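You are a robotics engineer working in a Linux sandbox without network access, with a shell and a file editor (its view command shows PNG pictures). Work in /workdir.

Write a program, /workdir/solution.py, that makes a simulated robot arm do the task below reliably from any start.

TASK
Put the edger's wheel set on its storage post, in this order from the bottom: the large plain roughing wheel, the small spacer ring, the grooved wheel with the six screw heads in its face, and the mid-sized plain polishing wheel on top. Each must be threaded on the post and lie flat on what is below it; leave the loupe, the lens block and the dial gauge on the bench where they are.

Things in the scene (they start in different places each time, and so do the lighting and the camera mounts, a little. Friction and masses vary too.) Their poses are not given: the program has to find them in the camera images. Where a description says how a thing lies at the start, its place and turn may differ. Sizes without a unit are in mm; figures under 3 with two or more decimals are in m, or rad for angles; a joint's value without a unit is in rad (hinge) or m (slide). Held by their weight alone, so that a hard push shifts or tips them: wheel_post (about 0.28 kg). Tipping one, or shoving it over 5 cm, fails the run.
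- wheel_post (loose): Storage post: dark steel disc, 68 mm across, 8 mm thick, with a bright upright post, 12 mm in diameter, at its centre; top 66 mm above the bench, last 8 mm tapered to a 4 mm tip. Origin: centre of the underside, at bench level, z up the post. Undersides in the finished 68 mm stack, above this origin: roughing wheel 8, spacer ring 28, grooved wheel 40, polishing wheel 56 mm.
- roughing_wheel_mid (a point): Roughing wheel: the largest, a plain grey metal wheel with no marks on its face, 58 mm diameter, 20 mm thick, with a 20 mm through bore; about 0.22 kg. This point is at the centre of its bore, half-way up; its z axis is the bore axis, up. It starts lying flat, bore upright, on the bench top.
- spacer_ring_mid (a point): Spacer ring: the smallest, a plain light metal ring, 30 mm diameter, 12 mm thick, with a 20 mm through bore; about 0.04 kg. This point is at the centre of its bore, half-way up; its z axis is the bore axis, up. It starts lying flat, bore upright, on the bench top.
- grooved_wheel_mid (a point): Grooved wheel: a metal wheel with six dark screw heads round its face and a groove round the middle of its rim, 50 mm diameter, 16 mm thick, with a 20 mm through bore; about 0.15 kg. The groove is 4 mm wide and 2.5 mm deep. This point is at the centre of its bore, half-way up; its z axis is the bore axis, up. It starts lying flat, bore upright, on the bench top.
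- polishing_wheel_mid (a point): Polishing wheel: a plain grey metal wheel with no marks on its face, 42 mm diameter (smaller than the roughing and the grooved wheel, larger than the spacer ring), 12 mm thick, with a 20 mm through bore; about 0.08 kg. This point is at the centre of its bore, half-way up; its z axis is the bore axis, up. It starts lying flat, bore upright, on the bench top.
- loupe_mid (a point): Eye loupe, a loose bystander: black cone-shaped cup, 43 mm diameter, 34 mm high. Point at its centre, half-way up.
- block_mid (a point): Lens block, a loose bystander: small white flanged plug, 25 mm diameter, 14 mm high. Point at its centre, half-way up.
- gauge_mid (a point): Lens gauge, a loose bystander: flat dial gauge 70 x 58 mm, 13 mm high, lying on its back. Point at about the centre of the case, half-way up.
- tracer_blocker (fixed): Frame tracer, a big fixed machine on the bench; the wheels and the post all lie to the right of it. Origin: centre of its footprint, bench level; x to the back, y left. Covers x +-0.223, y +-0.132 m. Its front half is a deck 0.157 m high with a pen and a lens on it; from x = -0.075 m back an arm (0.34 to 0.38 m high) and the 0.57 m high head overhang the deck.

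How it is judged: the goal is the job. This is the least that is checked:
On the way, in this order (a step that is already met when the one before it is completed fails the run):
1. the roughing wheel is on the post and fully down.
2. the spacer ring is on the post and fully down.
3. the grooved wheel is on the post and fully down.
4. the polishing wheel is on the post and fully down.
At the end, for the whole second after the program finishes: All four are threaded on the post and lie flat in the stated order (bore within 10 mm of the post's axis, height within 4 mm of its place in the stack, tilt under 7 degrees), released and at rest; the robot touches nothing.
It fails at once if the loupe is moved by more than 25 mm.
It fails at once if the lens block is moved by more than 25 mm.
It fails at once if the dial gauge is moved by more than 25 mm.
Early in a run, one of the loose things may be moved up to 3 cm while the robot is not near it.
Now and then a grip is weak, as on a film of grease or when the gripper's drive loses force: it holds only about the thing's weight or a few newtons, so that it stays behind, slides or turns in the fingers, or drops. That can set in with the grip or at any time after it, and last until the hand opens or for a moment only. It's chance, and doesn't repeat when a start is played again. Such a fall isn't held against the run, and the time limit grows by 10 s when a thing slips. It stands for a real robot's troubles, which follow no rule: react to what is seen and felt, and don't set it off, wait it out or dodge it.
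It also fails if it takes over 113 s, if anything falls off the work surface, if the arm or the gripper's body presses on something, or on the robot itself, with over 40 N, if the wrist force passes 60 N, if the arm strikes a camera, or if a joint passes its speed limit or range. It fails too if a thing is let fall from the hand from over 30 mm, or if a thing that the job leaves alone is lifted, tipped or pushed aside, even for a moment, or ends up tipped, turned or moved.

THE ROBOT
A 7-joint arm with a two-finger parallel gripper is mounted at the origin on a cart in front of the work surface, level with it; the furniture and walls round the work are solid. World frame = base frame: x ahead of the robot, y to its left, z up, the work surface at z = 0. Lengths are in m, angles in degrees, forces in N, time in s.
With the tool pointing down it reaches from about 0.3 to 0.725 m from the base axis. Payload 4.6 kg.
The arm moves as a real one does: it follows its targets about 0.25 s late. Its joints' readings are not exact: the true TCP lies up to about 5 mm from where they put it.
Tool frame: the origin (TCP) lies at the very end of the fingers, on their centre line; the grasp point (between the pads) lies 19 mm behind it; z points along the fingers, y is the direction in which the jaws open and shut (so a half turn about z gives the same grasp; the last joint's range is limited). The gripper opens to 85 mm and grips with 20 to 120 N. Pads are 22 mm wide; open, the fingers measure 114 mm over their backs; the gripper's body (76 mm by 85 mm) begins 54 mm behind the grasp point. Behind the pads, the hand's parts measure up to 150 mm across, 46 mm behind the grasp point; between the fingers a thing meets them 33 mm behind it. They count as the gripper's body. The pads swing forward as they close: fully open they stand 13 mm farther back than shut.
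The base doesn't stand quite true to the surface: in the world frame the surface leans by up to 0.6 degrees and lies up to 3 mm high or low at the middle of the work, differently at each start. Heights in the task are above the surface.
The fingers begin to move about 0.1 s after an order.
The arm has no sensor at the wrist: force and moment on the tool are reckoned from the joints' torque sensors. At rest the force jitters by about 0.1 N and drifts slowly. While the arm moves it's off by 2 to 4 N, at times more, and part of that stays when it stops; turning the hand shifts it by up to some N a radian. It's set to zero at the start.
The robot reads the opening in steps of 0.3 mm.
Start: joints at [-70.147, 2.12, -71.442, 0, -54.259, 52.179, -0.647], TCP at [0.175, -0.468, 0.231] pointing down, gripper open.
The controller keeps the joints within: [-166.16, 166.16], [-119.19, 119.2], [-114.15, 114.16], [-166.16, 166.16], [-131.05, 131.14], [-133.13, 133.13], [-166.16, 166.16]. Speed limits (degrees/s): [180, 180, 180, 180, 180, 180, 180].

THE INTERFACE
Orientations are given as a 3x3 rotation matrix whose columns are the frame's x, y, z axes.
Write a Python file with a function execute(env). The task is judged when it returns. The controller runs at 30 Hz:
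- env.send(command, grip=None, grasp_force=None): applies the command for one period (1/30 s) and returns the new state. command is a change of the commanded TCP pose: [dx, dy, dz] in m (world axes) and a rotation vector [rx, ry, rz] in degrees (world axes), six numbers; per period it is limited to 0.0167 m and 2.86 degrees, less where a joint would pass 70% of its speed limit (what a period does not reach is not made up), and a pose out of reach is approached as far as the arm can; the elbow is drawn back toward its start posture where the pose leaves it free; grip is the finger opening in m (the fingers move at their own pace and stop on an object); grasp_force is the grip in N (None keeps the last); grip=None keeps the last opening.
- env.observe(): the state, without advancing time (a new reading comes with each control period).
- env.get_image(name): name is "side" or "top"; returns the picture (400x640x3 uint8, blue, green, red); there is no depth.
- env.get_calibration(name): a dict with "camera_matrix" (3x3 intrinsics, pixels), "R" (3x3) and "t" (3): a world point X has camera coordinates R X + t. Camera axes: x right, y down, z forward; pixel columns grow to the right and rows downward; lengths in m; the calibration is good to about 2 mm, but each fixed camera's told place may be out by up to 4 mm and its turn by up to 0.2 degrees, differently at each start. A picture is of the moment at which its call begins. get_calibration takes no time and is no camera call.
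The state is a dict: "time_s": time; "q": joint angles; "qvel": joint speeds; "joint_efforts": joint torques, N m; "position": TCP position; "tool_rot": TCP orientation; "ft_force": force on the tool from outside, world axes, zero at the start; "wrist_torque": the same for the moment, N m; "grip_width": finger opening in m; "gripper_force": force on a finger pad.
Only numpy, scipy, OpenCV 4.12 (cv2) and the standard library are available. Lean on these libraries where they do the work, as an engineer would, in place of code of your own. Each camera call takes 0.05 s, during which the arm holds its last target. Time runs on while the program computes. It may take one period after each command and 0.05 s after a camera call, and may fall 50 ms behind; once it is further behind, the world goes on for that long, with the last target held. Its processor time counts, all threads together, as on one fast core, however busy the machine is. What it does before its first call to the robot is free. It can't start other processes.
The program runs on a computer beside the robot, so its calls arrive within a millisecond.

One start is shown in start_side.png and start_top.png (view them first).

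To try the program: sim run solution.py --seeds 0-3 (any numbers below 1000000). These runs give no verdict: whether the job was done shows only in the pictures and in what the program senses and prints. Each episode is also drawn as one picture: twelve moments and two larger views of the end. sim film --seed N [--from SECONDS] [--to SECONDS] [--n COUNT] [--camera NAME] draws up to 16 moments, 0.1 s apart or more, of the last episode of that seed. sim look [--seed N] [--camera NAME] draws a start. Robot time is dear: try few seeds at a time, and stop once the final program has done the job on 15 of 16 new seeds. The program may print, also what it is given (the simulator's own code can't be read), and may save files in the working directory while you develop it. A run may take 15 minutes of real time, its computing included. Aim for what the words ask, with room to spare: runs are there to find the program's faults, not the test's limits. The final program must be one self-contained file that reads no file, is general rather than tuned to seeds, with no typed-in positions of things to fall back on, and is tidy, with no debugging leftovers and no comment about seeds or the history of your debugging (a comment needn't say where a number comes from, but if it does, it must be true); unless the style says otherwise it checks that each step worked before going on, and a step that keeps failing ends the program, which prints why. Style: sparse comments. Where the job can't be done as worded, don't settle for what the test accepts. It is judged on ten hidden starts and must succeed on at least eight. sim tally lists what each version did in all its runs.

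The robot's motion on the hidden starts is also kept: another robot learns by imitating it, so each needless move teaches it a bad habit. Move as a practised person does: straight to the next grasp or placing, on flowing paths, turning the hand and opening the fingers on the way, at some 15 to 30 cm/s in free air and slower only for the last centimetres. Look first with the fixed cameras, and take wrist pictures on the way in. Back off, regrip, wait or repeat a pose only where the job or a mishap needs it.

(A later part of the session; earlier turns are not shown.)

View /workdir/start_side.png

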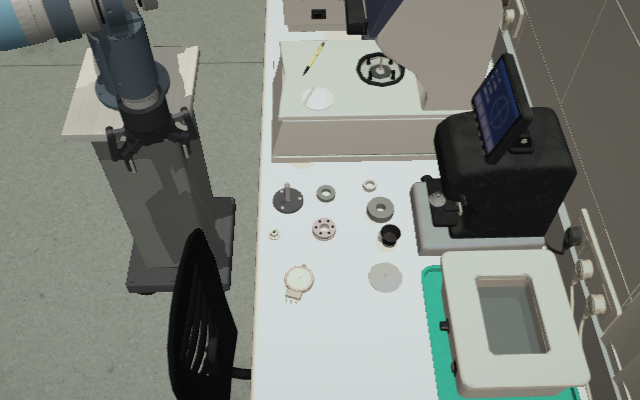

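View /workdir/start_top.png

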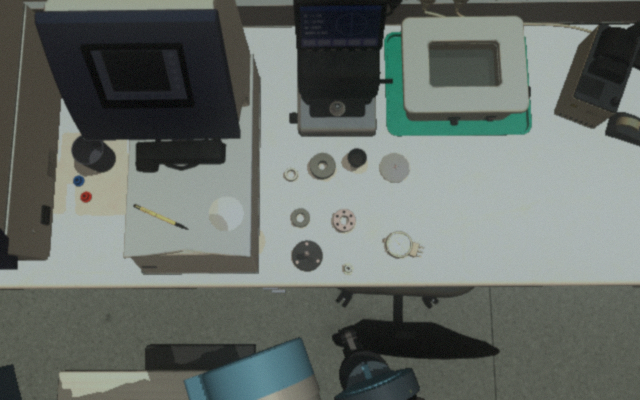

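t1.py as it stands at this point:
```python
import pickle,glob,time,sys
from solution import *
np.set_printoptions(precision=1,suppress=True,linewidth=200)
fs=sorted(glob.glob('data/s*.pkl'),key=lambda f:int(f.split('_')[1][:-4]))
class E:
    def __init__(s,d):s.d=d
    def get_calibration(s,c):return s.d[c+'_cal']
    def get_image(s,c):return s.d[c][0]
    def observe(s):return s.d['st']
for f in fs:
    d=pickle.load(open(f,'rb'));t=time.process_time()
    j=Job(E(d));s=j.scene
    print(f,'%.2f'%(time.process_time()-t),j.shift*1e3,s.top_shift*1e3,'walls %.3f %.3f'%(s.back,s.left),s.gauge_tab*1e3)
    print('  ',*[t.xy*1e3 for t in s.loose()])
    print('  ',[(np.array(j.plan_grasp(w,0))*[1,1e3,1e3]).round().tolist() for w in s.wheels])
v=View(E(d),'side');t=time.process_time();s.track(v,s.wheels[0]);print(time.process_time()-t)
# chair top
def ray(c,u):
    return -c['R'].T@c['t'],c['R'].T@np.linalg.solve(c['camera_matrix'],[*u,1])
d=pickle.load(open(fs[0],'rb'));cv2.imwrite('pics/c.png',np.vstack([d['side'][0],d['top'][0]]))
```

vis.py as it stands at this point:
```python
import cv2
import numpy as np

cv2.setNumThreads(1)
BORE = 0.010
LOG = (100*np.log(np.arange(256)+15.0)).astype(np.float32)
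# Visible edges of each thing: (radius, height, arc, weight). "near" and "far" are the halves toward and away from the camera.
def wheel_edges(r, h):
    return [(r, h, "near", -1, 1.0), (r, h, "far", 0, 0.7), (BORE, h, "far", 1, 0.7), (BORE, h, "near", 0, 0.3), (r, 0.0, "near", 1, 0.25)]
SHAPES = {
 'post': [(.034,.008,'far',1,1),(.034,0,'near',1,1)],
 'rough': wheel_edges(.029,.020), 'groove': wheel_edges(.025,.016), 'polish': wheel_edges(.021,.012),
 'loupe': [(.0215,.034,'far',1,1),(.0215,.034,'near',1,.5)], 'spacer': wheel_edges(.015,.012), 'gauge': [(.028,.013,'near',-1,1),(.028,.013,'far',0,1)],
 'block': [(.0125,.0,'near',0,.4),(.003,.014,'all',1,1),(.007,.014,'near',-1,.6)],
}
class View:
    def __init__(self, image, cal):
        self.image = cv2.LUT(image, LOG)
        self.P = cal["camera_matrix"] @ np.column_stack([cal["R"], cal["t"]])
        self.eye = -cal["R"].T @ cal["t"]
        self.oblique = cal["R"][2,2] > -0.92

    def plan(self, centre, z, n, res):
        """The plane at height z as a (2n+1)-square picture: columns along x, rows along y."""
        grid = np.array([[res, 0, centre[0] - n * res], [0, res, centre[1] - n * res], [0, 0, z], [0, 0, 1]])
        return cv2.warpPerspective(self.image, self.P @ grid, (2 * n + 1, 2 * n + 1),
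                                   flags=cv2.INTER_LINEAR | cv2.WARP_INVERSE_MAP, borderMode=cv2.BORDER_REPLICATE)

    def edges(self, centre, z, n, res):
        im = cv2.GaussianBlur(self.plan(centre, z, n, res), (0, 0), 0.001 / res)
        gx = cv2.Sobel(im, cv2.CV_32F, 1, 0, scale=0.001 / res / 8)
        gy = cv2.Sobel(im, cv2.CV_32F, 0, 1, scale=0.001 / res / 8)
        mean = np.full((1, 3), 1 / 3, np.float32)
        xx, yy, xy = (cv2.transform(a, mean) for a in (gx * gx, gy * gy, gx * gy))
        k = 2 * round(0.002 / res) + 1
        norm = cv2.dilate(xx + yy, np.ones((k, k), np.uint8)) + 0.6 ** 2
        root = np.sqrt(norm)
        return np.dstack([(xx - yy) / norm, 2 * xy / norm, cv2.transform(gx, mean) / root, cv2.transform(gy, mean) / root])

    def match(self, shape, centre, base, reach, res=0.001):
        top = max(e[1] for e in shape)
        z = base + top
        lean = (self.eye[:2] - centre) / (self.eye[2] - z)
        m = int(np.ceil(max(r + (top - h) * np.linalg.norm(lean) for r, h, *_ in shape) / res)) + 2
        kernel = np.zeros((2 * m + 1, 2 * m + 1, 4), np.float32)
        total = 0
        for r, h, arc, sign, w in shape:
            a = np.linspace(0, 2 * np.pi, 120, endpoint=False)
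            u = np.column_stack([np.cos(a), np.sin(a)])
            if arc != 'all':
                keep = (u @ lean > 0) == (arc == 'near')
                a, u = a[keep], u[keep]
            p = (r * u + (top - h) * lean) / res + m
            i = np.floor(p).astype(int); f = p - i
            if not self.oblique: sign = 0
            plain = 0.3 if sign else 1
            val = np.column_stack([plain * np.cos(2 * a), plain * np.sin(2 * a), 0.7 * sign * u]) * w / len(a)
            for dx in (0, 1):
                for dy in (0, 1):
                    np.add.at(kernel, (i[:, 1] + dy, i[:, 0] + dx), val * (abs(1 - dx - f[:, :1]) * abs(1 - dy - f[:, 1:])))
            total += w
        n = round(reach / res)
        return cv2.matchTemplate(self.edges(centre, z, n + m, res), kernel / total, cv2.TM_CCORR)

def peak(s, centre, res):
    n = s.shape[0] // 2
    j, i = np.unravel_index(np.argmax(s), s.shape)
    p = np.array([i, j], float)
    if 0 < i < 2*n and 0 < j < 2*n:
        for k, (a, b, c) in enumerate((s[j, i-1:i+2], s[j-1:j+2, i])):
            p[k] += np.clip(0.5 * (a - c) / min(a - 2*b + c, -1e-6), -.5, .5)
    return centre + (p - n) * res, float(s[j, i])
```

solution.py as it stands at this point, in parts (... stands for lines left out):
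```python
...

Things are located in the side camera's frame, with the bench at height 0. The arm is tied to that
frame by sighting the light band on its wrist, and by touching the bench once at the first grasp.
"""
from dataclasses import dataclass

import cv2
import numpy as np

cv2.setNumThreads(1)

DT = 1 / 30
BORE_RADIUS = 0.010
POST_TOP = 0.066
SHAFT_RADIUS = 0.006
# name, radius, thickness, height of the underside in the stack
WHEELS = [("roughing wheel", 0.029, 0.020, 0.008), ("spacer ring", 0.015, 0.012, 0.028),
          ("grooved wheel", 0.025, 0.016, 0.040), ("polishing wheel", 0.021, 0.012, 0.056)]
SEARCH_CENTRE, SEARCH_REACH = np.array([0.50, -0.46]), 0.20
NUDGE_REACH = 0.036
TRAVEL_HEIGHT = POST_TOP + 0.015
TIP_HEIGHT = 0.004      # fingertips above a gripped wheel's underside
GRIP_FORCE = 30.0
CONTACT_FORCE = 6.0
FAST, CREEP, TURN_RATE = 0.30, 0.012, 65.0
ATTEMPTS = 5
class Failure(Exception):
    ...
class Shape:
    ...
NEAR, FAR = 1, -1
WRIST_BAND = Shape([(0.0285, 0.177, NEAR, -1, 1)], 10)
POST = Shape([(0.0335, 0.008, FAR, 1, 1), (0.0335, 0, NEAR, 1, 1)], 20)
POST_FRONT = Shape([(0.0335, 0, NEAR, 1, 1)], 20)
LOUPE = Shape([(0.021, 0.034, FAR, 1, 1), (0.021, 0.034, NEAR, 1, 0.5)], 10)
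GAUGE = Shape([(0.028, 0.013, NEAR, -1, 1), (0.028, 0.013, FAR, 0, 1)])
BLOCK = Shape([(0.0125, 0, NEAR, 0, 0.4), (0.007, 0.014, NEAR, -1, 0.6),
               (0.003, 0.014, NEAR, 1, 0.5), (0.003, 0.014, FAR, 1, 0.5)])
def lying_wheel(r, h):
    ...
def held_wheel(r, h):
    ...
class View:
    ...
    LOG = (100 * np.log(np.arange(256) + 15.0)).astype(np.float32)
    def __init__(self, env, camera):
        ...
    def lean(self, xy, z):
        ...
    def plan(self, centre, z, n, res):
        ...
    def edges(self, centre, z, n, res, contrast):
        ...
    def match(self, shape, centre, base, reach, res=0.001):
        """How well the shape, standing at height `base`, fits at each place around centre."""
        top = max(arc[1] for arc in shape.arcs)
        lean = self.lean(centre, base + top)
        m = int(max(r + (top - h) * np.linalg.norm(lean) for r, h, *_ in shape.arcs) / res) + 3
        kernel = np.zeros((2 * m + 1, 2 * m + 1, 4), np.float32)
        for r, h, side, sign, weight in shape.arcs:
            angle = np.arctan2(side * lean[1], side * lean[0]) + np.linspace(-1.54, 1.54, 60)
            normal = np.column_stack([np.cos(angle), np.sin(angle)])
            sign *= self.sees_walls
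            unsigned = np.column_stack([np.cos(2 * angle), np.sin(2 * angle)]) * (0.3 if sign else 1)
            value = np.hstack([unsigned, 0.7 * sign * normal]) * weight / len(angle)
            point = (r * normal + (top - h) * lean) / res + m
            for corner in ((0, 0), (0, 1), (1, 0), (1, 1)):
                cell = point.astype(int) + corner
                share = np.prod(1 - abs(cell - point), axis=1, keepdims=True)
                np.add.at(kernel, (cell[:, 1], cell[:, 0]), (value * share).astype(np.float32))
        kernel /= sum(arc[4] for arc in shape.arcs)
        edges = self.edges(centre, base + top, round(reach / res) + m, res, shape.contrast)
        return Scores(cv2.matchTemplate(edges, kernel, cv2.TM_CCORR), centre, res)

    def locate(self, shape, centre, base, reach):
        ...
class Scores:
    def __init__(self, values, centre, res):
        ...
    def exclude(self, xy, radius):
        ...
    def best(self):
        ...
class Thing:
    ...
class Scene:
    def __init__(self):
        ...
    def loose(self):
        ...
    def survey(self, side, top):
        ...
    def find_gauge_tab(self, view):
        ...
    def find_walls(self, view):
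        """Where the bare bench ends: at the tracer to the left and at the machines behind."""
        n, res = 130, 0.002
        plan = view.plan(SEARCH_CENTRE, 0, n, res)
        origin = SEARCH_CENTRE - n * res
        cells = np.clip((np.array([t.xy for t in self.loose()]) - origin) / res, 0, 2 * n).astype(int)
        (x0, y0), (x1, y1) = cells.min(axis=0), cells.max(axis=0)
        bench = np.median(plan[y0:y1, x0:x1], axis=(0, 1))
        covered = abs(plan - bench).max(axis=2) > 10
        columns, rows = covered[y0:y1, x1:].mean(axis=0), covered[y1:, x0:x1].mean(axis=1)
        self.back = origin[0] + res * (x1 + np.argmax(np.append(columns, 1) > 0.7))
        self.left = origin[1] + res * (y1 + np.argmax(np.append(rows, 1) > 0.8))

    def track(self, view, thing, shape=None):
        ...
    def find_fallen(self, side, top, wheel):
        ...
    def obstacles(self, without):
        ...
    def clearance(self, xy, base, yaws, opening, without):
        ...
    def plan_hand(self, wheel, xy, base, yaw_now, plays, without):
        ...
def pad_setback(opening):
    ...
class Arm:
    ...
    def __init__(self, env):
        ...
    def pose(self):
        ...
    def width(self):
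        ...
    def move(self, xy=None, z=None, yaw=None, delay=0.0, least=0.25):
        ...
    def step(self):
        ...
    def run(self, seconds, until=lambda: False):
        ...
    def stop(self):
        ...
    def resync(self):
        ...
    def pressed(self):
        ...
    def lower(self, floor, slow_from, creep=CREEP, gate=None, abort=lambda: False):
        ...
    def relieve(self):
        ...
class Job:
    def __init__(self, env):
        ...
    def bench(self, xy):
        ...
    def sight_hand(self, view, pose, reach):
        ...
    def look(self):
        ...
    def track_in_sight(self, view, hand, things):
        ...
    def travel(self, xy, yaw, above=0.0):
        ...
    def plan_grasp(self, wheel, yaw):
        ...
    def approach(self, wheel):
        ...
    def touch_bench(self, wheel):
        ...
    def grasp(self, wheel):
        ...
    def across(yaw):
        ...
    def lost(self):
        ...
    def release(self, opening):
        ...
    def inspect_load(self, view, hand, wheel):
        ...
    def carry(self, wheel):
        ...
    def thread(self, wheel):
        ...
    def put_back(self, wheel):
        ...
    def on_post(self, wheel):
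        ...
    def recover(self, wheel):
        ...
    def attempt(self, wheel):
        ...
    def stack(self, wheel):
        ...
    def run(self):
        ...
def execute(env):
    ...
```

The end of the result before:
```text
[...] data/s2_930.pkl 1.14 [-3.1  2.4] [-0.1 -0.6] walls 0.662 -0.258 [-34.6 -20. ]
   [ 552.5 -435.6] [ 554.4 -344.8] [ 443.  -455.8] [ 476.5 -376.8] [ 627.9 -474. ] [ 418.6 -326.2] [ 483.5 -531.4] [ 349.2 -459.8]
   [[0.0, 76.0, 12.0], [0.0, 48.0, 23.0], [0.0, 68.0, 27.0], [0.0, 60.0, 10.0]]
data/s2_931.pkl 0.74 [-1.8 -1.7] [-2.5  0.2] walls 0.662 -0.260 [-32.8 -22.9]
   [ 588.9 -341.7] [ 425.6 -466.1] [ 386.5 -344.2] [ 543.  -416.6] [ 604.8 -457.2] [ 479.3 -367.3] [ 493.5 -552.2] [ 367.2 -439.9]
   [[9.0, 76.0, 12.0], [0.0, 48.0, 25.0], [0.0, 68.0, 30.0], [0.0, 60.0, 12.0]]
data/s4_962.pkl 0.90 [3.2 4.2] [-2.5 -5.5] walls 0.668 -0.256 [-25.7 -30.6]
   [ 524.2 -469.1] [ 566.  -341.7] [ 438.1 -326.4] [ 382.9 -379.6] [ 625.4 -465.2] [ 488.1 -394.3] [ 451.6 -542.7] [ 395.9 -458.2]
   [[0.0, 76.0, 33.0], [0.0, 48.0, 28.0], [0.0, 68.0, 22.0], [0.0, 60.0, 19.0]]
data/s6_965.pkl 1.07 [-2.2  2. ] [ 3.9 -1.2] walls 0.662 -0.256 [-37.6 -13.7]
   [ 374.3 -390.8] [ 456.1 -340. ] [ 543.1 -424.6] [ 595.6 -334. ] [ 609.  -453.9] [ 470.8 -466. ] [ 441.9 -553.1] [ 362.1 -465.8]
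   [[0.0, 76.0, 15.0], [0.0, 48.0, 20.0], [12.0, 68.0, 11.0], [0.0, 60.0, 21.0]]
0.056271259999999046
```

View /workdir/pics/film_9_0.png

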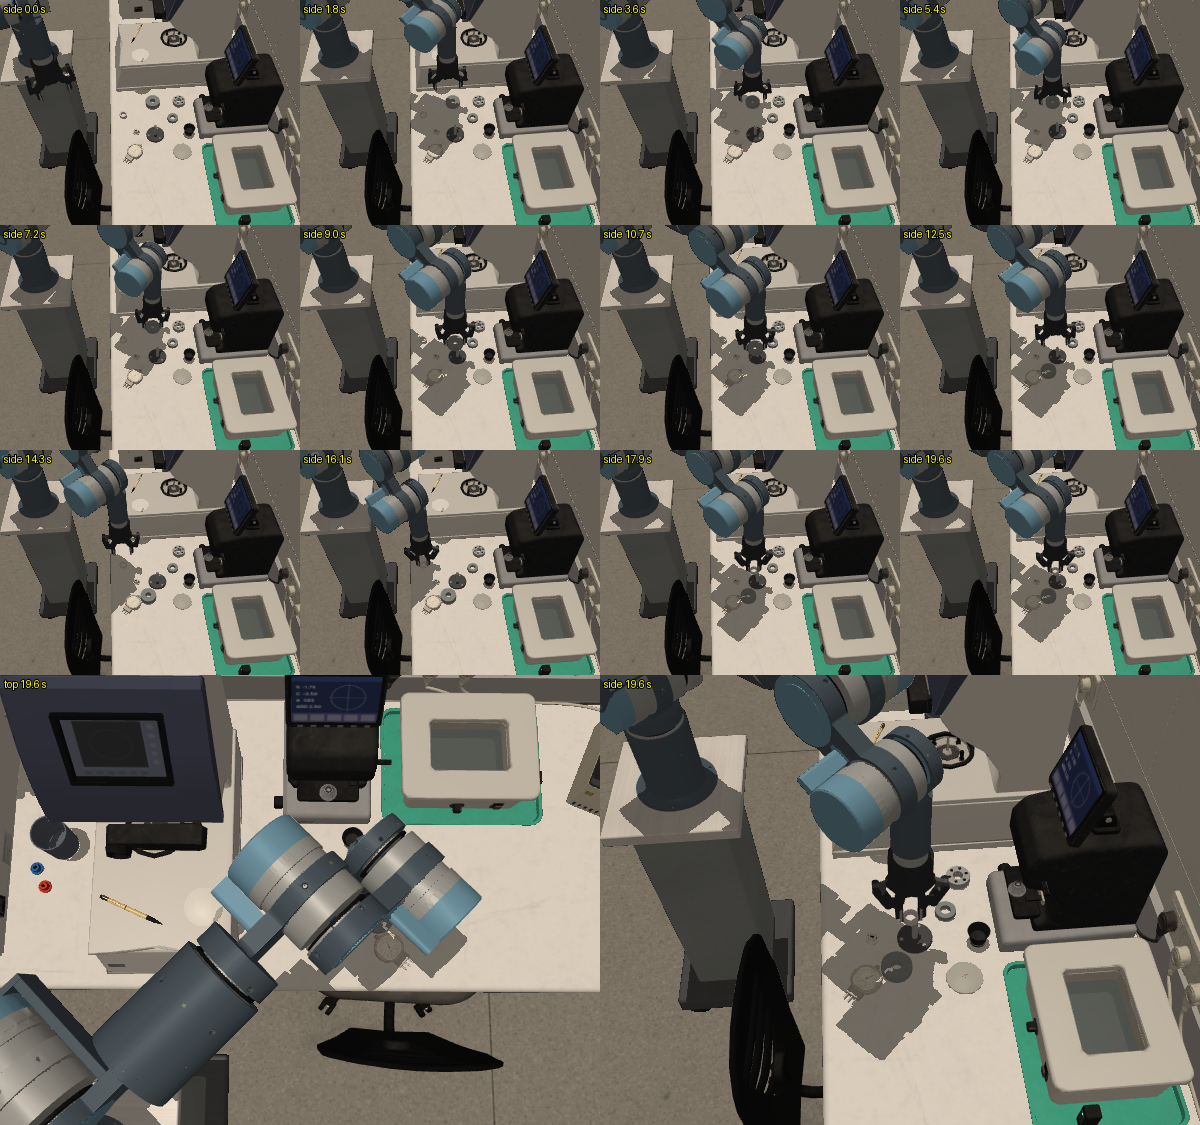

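```bash
cd /workdir; cat >> t1.py <<'E'
import cProfile,pstats
cProfile.run('for _ in range(20):s.track(v,s.wheels[0])','/tmp/p');pstats.Stats('/tmp/p').sort_stats('tottime').print_stats(8)
a,u=ray(d['side_cal'],(197,234));b,w=ray(d['top_cal'],(335,335));k=np.linalg.lstsq(np.c_[u,-w],b-a,rcond=None)[0];print((a+k[0]*u)*1e3,(b+k[1]*w)*1e3)
E
python3 t1.py | tail -22
```

```text
   [ 374.3 -390.8] [ 456.1 -340. ] [ 543.1 -424.6] [ 595.6 -334. ] [ 609.  -453.9] [ 470.8 -466. ] [ 441.9 -553.1] [ 362.1 -465.8]
   [[0.0, 76.0, 15.0], [0.0, 48.0, 20.0], [12.0, 68.0, 11.0], [0.0, 60.0, 21.0]]
0.05202014099999985
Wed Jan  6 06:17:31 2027    /tmp/p

         33443 function calls in 0.947 seconds

   Ordered by: internal time
   List reduced from 84 to 8 due to restriction <8>

   ncalls  tottime  percall  cumtime  percall filename:lineno(function)
       60    0.777    0.013    0.777    0.013 {matchTemplate}
       60    0.036    0.001    0.930    0.015 /workdir/solution.py:100(match)
       60    0.015    0.000    0.015    0.000 {warpPerspective}
       60    0.011    0.000    0.060    0.001 /workdir/solution.py:89(edges)
     1200    0.010    0.000    0.010    0.000 {method 'at' of 'numpy.ufunc' objects}
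      300    0.008    0.000    0.008    0.000 {transform}
       60    0.008    0.000    0.011    0.000 /workdir/solution.py:134(best)
       60    0.007    0.000    0.007    0.000 {GaussianBlur}


[ 199.4 -435.6   -4.9] [ 212.3 -432.6   -5.5]
```

```bash
cd /workdir; python3 - <<'E'
s=open('solution.py').read()
s=s.replace('''        edges = self.edges(centre, base + top, round(reach / res) + m, res, shape.contrast)
        return Scores(cv2.matchTemplate(edges, kernel, cv2.TM_CCORR), centre, res)
''','''        n = round(reach / res)
        edges = self.edges(centre, base + top, n + m, res, shape.contrast)
        size = (fft.next_fast_len(len(edges), real=True),) * 2
        spectrum = fft.rfft2(edges, size, axes=(0, 1)) * fft.rfft2(kernel, size, axes=(0, 1)).conj()
        return Scores(fft.irfft2(spectrum.sum(axis=2), size)[:2 * n + 1, :2 * n + 1].copy(), centre, res)
''').replace("import numpy as np\n","import numpy as np\nfrom scipy import fft\n")
s=s.replace("np.argmax(np.append(rows, 1) > 0.8))","np.argmax(np.append(rows, 1) > 0.8)) - 0.008")
open('solution.py','w').write(s)
E
python3 t1.py | tail -22
cat > mkdev.py <<'E'
import sys
extra=open(sys.argv[1]).read() if len(sys.argv)>1 else ''
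open('dev.py','w').write(open('solution.py').read()+'''
import pickle,os,time,traceback
class Rec:
    def __init__(s,e):s.e=e;s.L=[];s.I=[];s.ev=[]
    def send(s,c,**k):
        st=s.e.send(c,**k);s.L.append(dict(st,cmd=np.array(c),**k));return st
    def observe(s):return s.e.observe()
    def get_calibration(s,c):return s.e.get_calibration(c)
    def get_image(s,c):
        st=s.e.observe();im=s.e.get_image(c);s.I.append((c,st,im));return im
def f(a):
    if isinstance(a,np.ndarray):return str((a*1e3).round(1).tolist())
    if isinstance(a,tuple):return '('+' '.join(map(f,a))+')'
    if isinstance(a,float):return '%.4f'%a
    return getattr(a,'name',str(a))[:12]
def wrap(cls,n,more=lambda s,a:''):
    o=getattr(cls,n)
    def g(s,*a,**k):
        r=o(s,*a,**k);REC.ev.append('%.2f %s %s %s'%(REC.L[-1]['time_s'] if REC.L else 0,n,f(r),more(s,a)));return r
    setattr(cls,n,g)
wrap(Job,'sight_hand',lambda s,a:f(s.shift));wrap(Scene,'track',lambda s,a:a[1].name+f(a[1].xy-a[1].surveyed))
wrap(Job,'inspect_load',lambda s,a:'exp '+f(s.off_centre*s.across(a[1][3]))+' post '+f(s.scene.post.xy-s.scene.post.surveyed))
wrap(Job,'grasp',lambda s,a:a[0].name+' w %.1f yaw %.0f'%(s.arm.width()*1e3,s.arm.goal[3]));wrap(Job,'carry');wrap(Job,'recover',lambda s,a:f(a[0].xy)+f(float(a[0].base)))
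wrap(Job,'thread',lambda s,a:f(np.array([l[1] for l in s.levels])));wrap(Arm,'lower',lambda s,a:'floor '+f(a[0]))
'''+extra+'''
_ex=execute
def execute(env):
    global REC
    REC=Rec(env)
    try:_ex(REC)
    except Exception: print(traceback.format_exc())
    finally:
        n='/workdir/data/r%d.pkl'%os.getpid()
        pickle.dump((REC.L,REC.I,{c:env.get_calibration(c) for c in('side','top')},REC.ev),open(n,'wb'))
        print(n)
        if VERB:print('\\n'.join(REC.ev))
VERB=%d
'''.replace('VERB=%d','VERB=1'))
E
python3 mkdev.py; sim run dev.py --seeds 0-1
```

```text
   [ 374.3 -390.8] [ 456.1 -340. ] [ 543.1 -424.6] [ 595.6 -334. ] [ 609.  -453.9] [ 470.8 -466. ] [ 441.9 -553.1] [ 362.1 -465.8]
   [[0.0, 76.0, 15.0], [0.0, 48.0, 20.0], [12.0, 68.0, 11.0], [0.0, 60.0, 21.0]]
0.00748322899999998
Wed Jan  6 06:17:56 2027    /tmp/p

         42503 function calls in 0.188 seconds

   Ordered by: internal time
   List reduced from 113 to 8 due to restriction <8>

   ncalls  tottime  percall  cumtime  percall filename:lineno(function)
       60    0.032    0.001    0.180    0.003 /workdir/solution.py:101(match)
      120    0.023    0.000    0.023    0.000 {built-in method scipy.fft._pocketfft.pypocketfft.r2c}
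     1260    0.014    0.000    0.014    0.000 {method 'reduce' of 'numpy.ufunc' objects}
       60    0.013    0.000    0.013    0.000 {warpPerspective}
     1200    0.009    0.000    0.009    0.000 {method 'at' of 'numpy.ufunc' objects}
       60    0.009    0.000    0.046    0.001 /workdir/solution.py:90(edges)
      300    0.006    0.000    0.006    0.000 {transform}
       60    0.005    0.000    0.005    0.000 {GaussianBlur}


[ 199.4 -435.6   -4.9] [ 212.3 -432.6   -5.5]
seed 0: stopped at 14.92 s: the arm or the gripper's body pressed on something with over 40 N (arm forearm on tracer_blocker_c3) (14.92 s, 0.07 s of it while the program computed)
  peaks (forces smoothed over 0.04 s; joint_speed as a share of its limit): {'wrist_N': 24.62, 'joint_speed': 0.32}
seed 1: ran (27.82 s, 0.09 s of it while the program computed)
  peaks (forces smoothed over 0.04 s; joint_speed as a share of its limit): {'wrist_N': 25.1, 'joint_speed': 0.33}
  printed:
    spacer ring: lost
    All four wheels are on the post.
    /workdir/data/r1261.pkl
    0.00 sight_hand None [2.7, -0.7]
    2.12 sight_hand None [1.7, -1.7]
    2.12 track True roughing wheel[0.0, 0.0]
    2.12 track True grooved wheel[0.0, 0.0]
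    2.12 track True polishing wheel[0.0, 0.0]
    4.24 lower -0.0140 floor -0.0196
    4.84 grasp True roughing wheel w 56.9 yaw 20
    6.04 sight_hand None [2.1, -6.1]
    6.04 track True post[0.0, 0.0]
    6.04 inspect_load ([-0.5, 1.3] 0.0000) exp [-0.2, 0.5] post [0.1, 0.3]
    6.04 carry over 
    7.66 lower 0.0040 floor -0.0017
    7.86 thread seated [-4.4, -2.7]
    9.19 sight_hand None [1.8, -4.0]
    9.19 track True spacer ring[0.0, 0.0]
    9.19 track True loupe[0.0, 0.0]
    9.19 track True dial gauge[0.0, 0.0]
    9.19 track True lens block[0.0, 0.0]
    10.01 lower None floor -0.0004
    10.34 grasp True spacer ring w 28.2 yaw 20
    10.71 carry lost 
    11.34 sight_hand None [1.8, -4.0]
    11.34 recover None [502.8, -507.0]0.0000
    11.89 sight_hand None [1.8, -3.9]
    11.89 track True spacer ring[0.0, 0.0]
    11.89 track True loupe[0.0, 0.0]
    11.89 track True dial gauge[0.0, 0.0]
    11.89 track True lens block[0.0, 0.0]
    12.71 lower None floor -0.0004
    13.04 grasp True spacer ring w 27.5 yaw 20
    14.41 sight_hand None [2.1, -4.4]
    14.41 track True post[0.1, 0.3]
    14.41 inspect_load ([-1.4, 0.9] 0.0000) exp [-0.2, 0.4] post [0.1, 0.4]
    14.41 carry over 
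    15.93 lower 0.0308 floor 0.0260
    16.12 thread seated [-4.4, -2.7]
    17.39 sight_hand None [1.5, -4.9]
    17.39 track True grooved wheel[0.0, 0.0]
    17.39 track True polishing wheel[0.0, 0.0]
    17.39 track True loupe[0.0, 0.0]
    18.21 lower None floor -0.0036
    18.54 grasp True grooved wheel w 48.0 yaw 20
    19.94 sight_hand None [2.1, -4.8]
    19.94 track True post[0.1, 0.4]
    19.94 inspect_load ([-0.1, 0.4] 0.0000) exp [-0.2, 0.4] post [0.1, 0.4]
    19.94 carry over 
    21.32 lower 0.0404 floor 0.0356
    21.52 thread seated [-4.4, -2.7]
    22.36 sight_hand None [2.0, -4.5]
    22.36 track True polishing wheel[0.0, 0.0]
    22.36 track True lens block[0.0, 0.0]
    23.18 lower None floor -0.0012
    23.51 grasp True polishing wheel w 40.1 yaw 20
    24.51 sight_hand None [2.1, -4.5]
    24.51 track True post[0.1, 0.4]
    24.51 inspect_load ([-0.6, 0.2] 0.0000) exp [-0.1, 0.4] post [0.1, 0.4]
    24.51 carry over 
    25.59 lower 0.0572 floor 0.0528
    25.79 thread seated [-4.4, -2.7]
seed 0 drawn, picture: /workdir/pics/film_11_0.png
seed 1 drawn, picture: /workdir/pics/film_11_1.png
2 run
```

View /workdir/pics/film_11_0.png

View /workdir/pics/film_11_1.png

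```bash
cd /workdir; ls data; sim look --seed 0 --camera nonsense; cat > kin.py <<'E'
import pickle,glob,numpy as np
from scipy.optimize import least_squares
from scipy.spatial.transform import Rotation as Rot
np.set_printoptions(precision=3,suppress=True,linewidth=200)
L=pickle.load(open('data/e1.pkl','rb'))[0]+pickle.load(open('data/r1261.pkl','rb'))[0]
L=L[::12]
for s in L[::4]:print(s['q'].round(1),s['position'])
E
python3 kin.py
```

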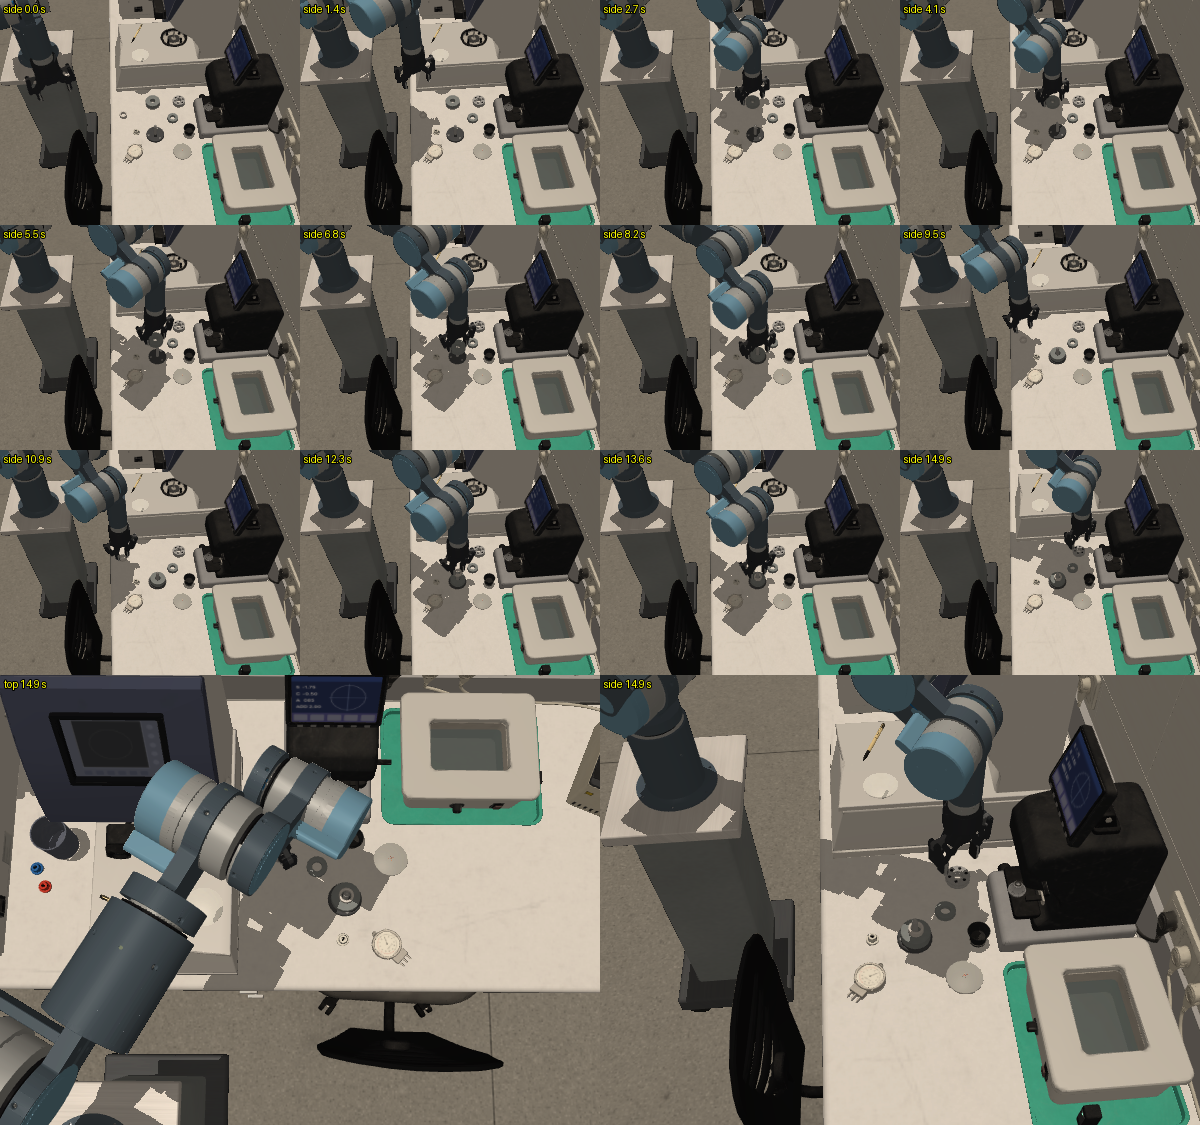

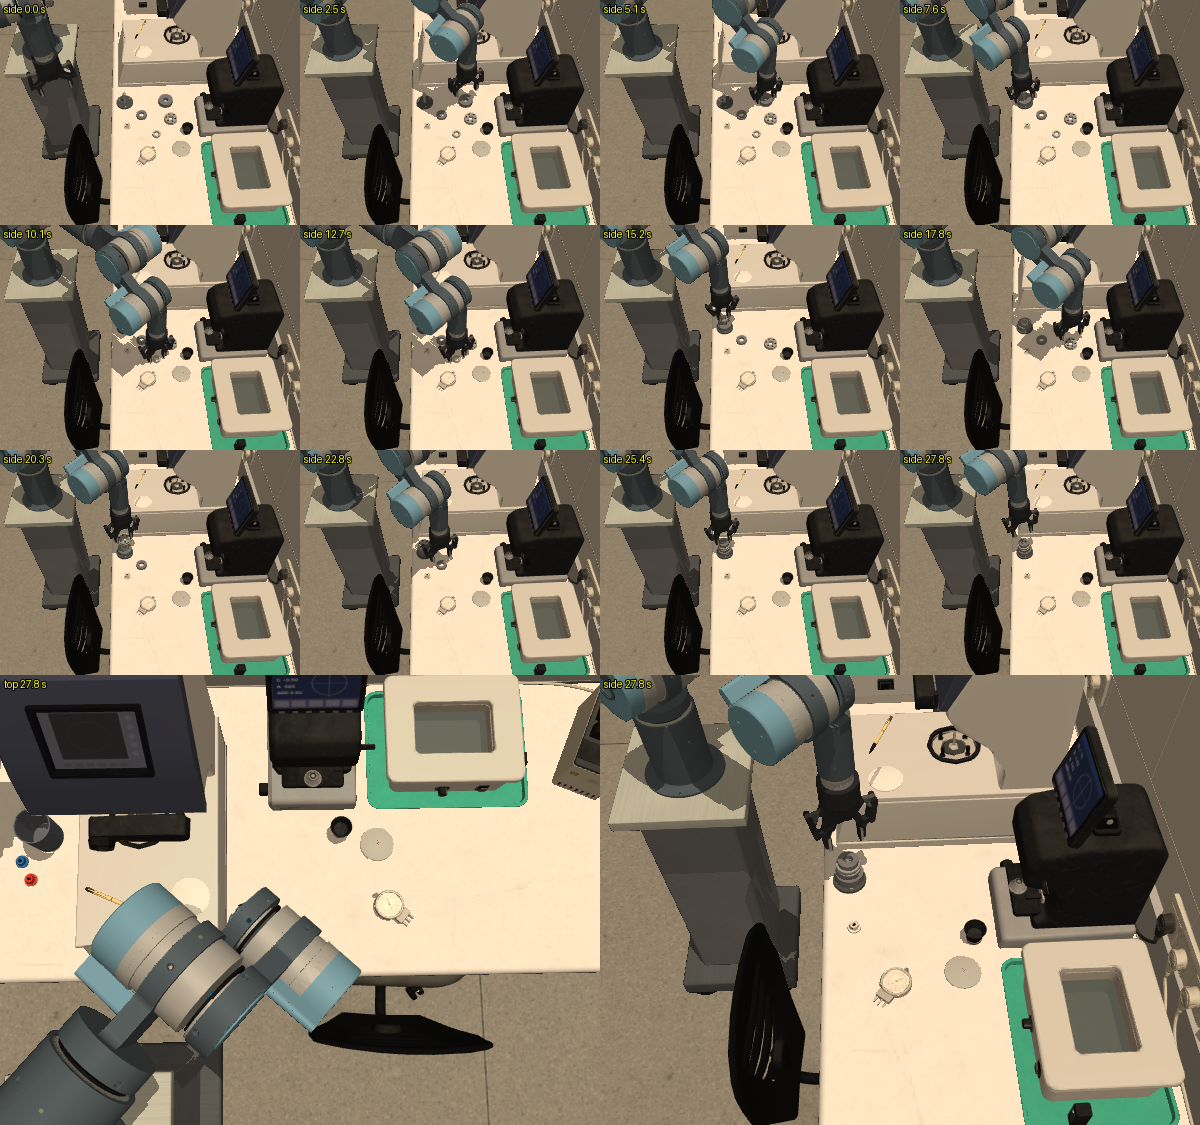

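```text
e1.pkl
r1261.pkl
s0_874.pkl
s0_875.pkl
s2_927.pkl
s2_929.pkl
s2_930.pkl
s2_931.pkl
s4_962.pkl
s6_965.pkl
[-70.1   2.1 -71.4   0.  -54.3  52.2  -0.6] [ 0.175 -0.468  0.231]
[-38.4  17.1 -72.    0.  -45.1  45.7  48.7] [ 0.456 -0.355  0.101]
[-34.4  25.6 -73.2  -0.  -40.2  41.   55.6] [ 0.5   -0.336  0.012]
[-34.4  26.9 -74.3  -0.  -39.5  39.3  55.6] [ 0.5   -0.336 -0.01 ]
[-34.4  26.3 -73.8  -0.  -40.   39.9  55.6] [ 0.5   -0.335  0.   ]
[-38.6  28.2 -60.7  -0.  -40.4  50.6  51.4] [ 0.499 -0.391  0.091]
[-45.   41.4 -46.9  -0.  -33.8  57.9  45. ] [ 0.497 -0.489  0.073]
[-45.   41.7 -47.6  -0.  -33.6  57.1  45. ] [ 0.497 -0.489  0.063]
[-45.2  29.4 -54.9  -0.  -39.6  56.   44.7] [ 0.459 -0.455  0.131]
[-46.1  15.5 -85.9  -0.  -44.1  34.5  43.9] [ 0.379 -0.386  0.002]
[-46.   14.  -77.2  -0.  -46.3  42.6  44. ] [ 0.391 -0.397  0.086]
[-65.7   2.9 -70.8   0.  -53.9  52.5   3.9] [ 0.213 -0.457  0.231]
[-33.6  31.9 -59.4   0.  -38.   50.6  35.9] [ 0.545 -0.355  0.066]
[-33.4  35.9 -63.6   0.  -35.7  44.7  36.1] [ 0.547 -0.354 -0.012]
[-34.4  26.8 -64.5  -0.  -41.   47.6  35.1] [ 0.519 -0.348  0.072]
[-42.5   9.7 -90.8  -0.  -46.9  32.5  27. ] [ 0.381 -0.341  0.011]
[-44.   21.3 -70.   -0.  -43.   45.7  25.5] [ 0.433 -0.41   0.079]
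[-45.7  47.  -48.   -0.  -30.8  54.2  23.8] [ 0.501 -0.504  0.001]
[-45.6  44.8 -44.6  -0.  -32.   58.6  23.9] [ 0.501 -0.504  0.056]
[-45.3  38.9 -49.3   0.  -35.2  56.4  24.2] [ 0.487 -0.485  0.079]
[-42.5   8.3 -88.8   0.  -48.2  34.8  27. ] [ 0.381 -0.342  0.039]
[-40.5  21.8 -69.6   0.  -42.7  45.9  29. ] [ 0.459 -0.384  0.079]
[-38.4  47.2 -48.    0.  -30.6  54.1  31.1] [ 0.561 -0.437 -0.002]
[-42.5   6.7 -86.3   0.  -49.8  37.2  27. ] [ 0.381 -0.341  0.071]
[-42.6   7.1 -86.7  -0.  -49.   37.2  26.9] [ 0.382 -0.343  0.066]
[-43.2  27.2 -72.8  -0.  -39.4  40.6  26.3] [ 0.447 -0.412  0.   ]
[-42.5   6.9 -87.4  -0.  -49.1  36.6  27. ] [ 0.381 -0.341  0.061]
refused: cameras: side, top
```

```bash
cd /workdir; cat >> kin.py <<'E'
Q=np.radians([s['q'] for s in L]);P=np.array([s['position'] for s in L])
c,s=np.cos(Q[:,0]),np.sin(Q[:,0]);r=P[:,0]*c+P[:,1]*s;lat=-P[:,0]*s+P[:,1]*c
print('lat',lat.mean(),lat.std())
A=[Q[:,1],Q[:,1]-Q[:,2],Q[:,1]-Q[:,2]-Q[:,4]]
def res(p):
    return np.r_[p[0]+sum(p[2+2*i]*np.sin(a)+p[3+2*i]*np.cos(a) for i,a in enumerate(A))-r, p[1]+sum(p[2+2*i]*np.cos(a)-p[3+2*i]*np.sin(a) for i,a in enumerate(A))-P[:,2]]
o=least_squares(res,np.zeros(8));print(o.x,np.std(o.fun))
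import cv2
d=pickle.load(open('data/s0_874.pkl','rb'))
cv2.imwrite('pics/c.png',np.hstack([cv2.resize(np.clip(d['side'][0][0:200,250:550]*1.2,0,255).astype('u1'),None,fx=3,fy=3),cv2.resize(np.clip(np.mean(d['top'],0)[0:200,0:300]*1.8,0,255).astype('u1'),None,fx=3,fy=3)]))
I=pickle.load(open('data/e1.pkl','rb'))[1]
cv2.imwrite('pics/c2.png',np.vstack([np.hstack([cv2.resize(I[k][1][0:220,160:460],None,fx=3,fy=3),cv2.resize(I[k][2][80:300,130:490],None,fx=3,fy=3)]) for k in('low','hover')]))
E
python3 kin.py | tail -2
```

View /workdir/pics/c.png

View /workdir/pics/c2.png

```text
lat 0.005587687415286619 8.74925303542351e-05
[ 0.    -0.072  0.277 -0.     0.396 -0.     0.139  0.   ] 0.00020065736921461678
```

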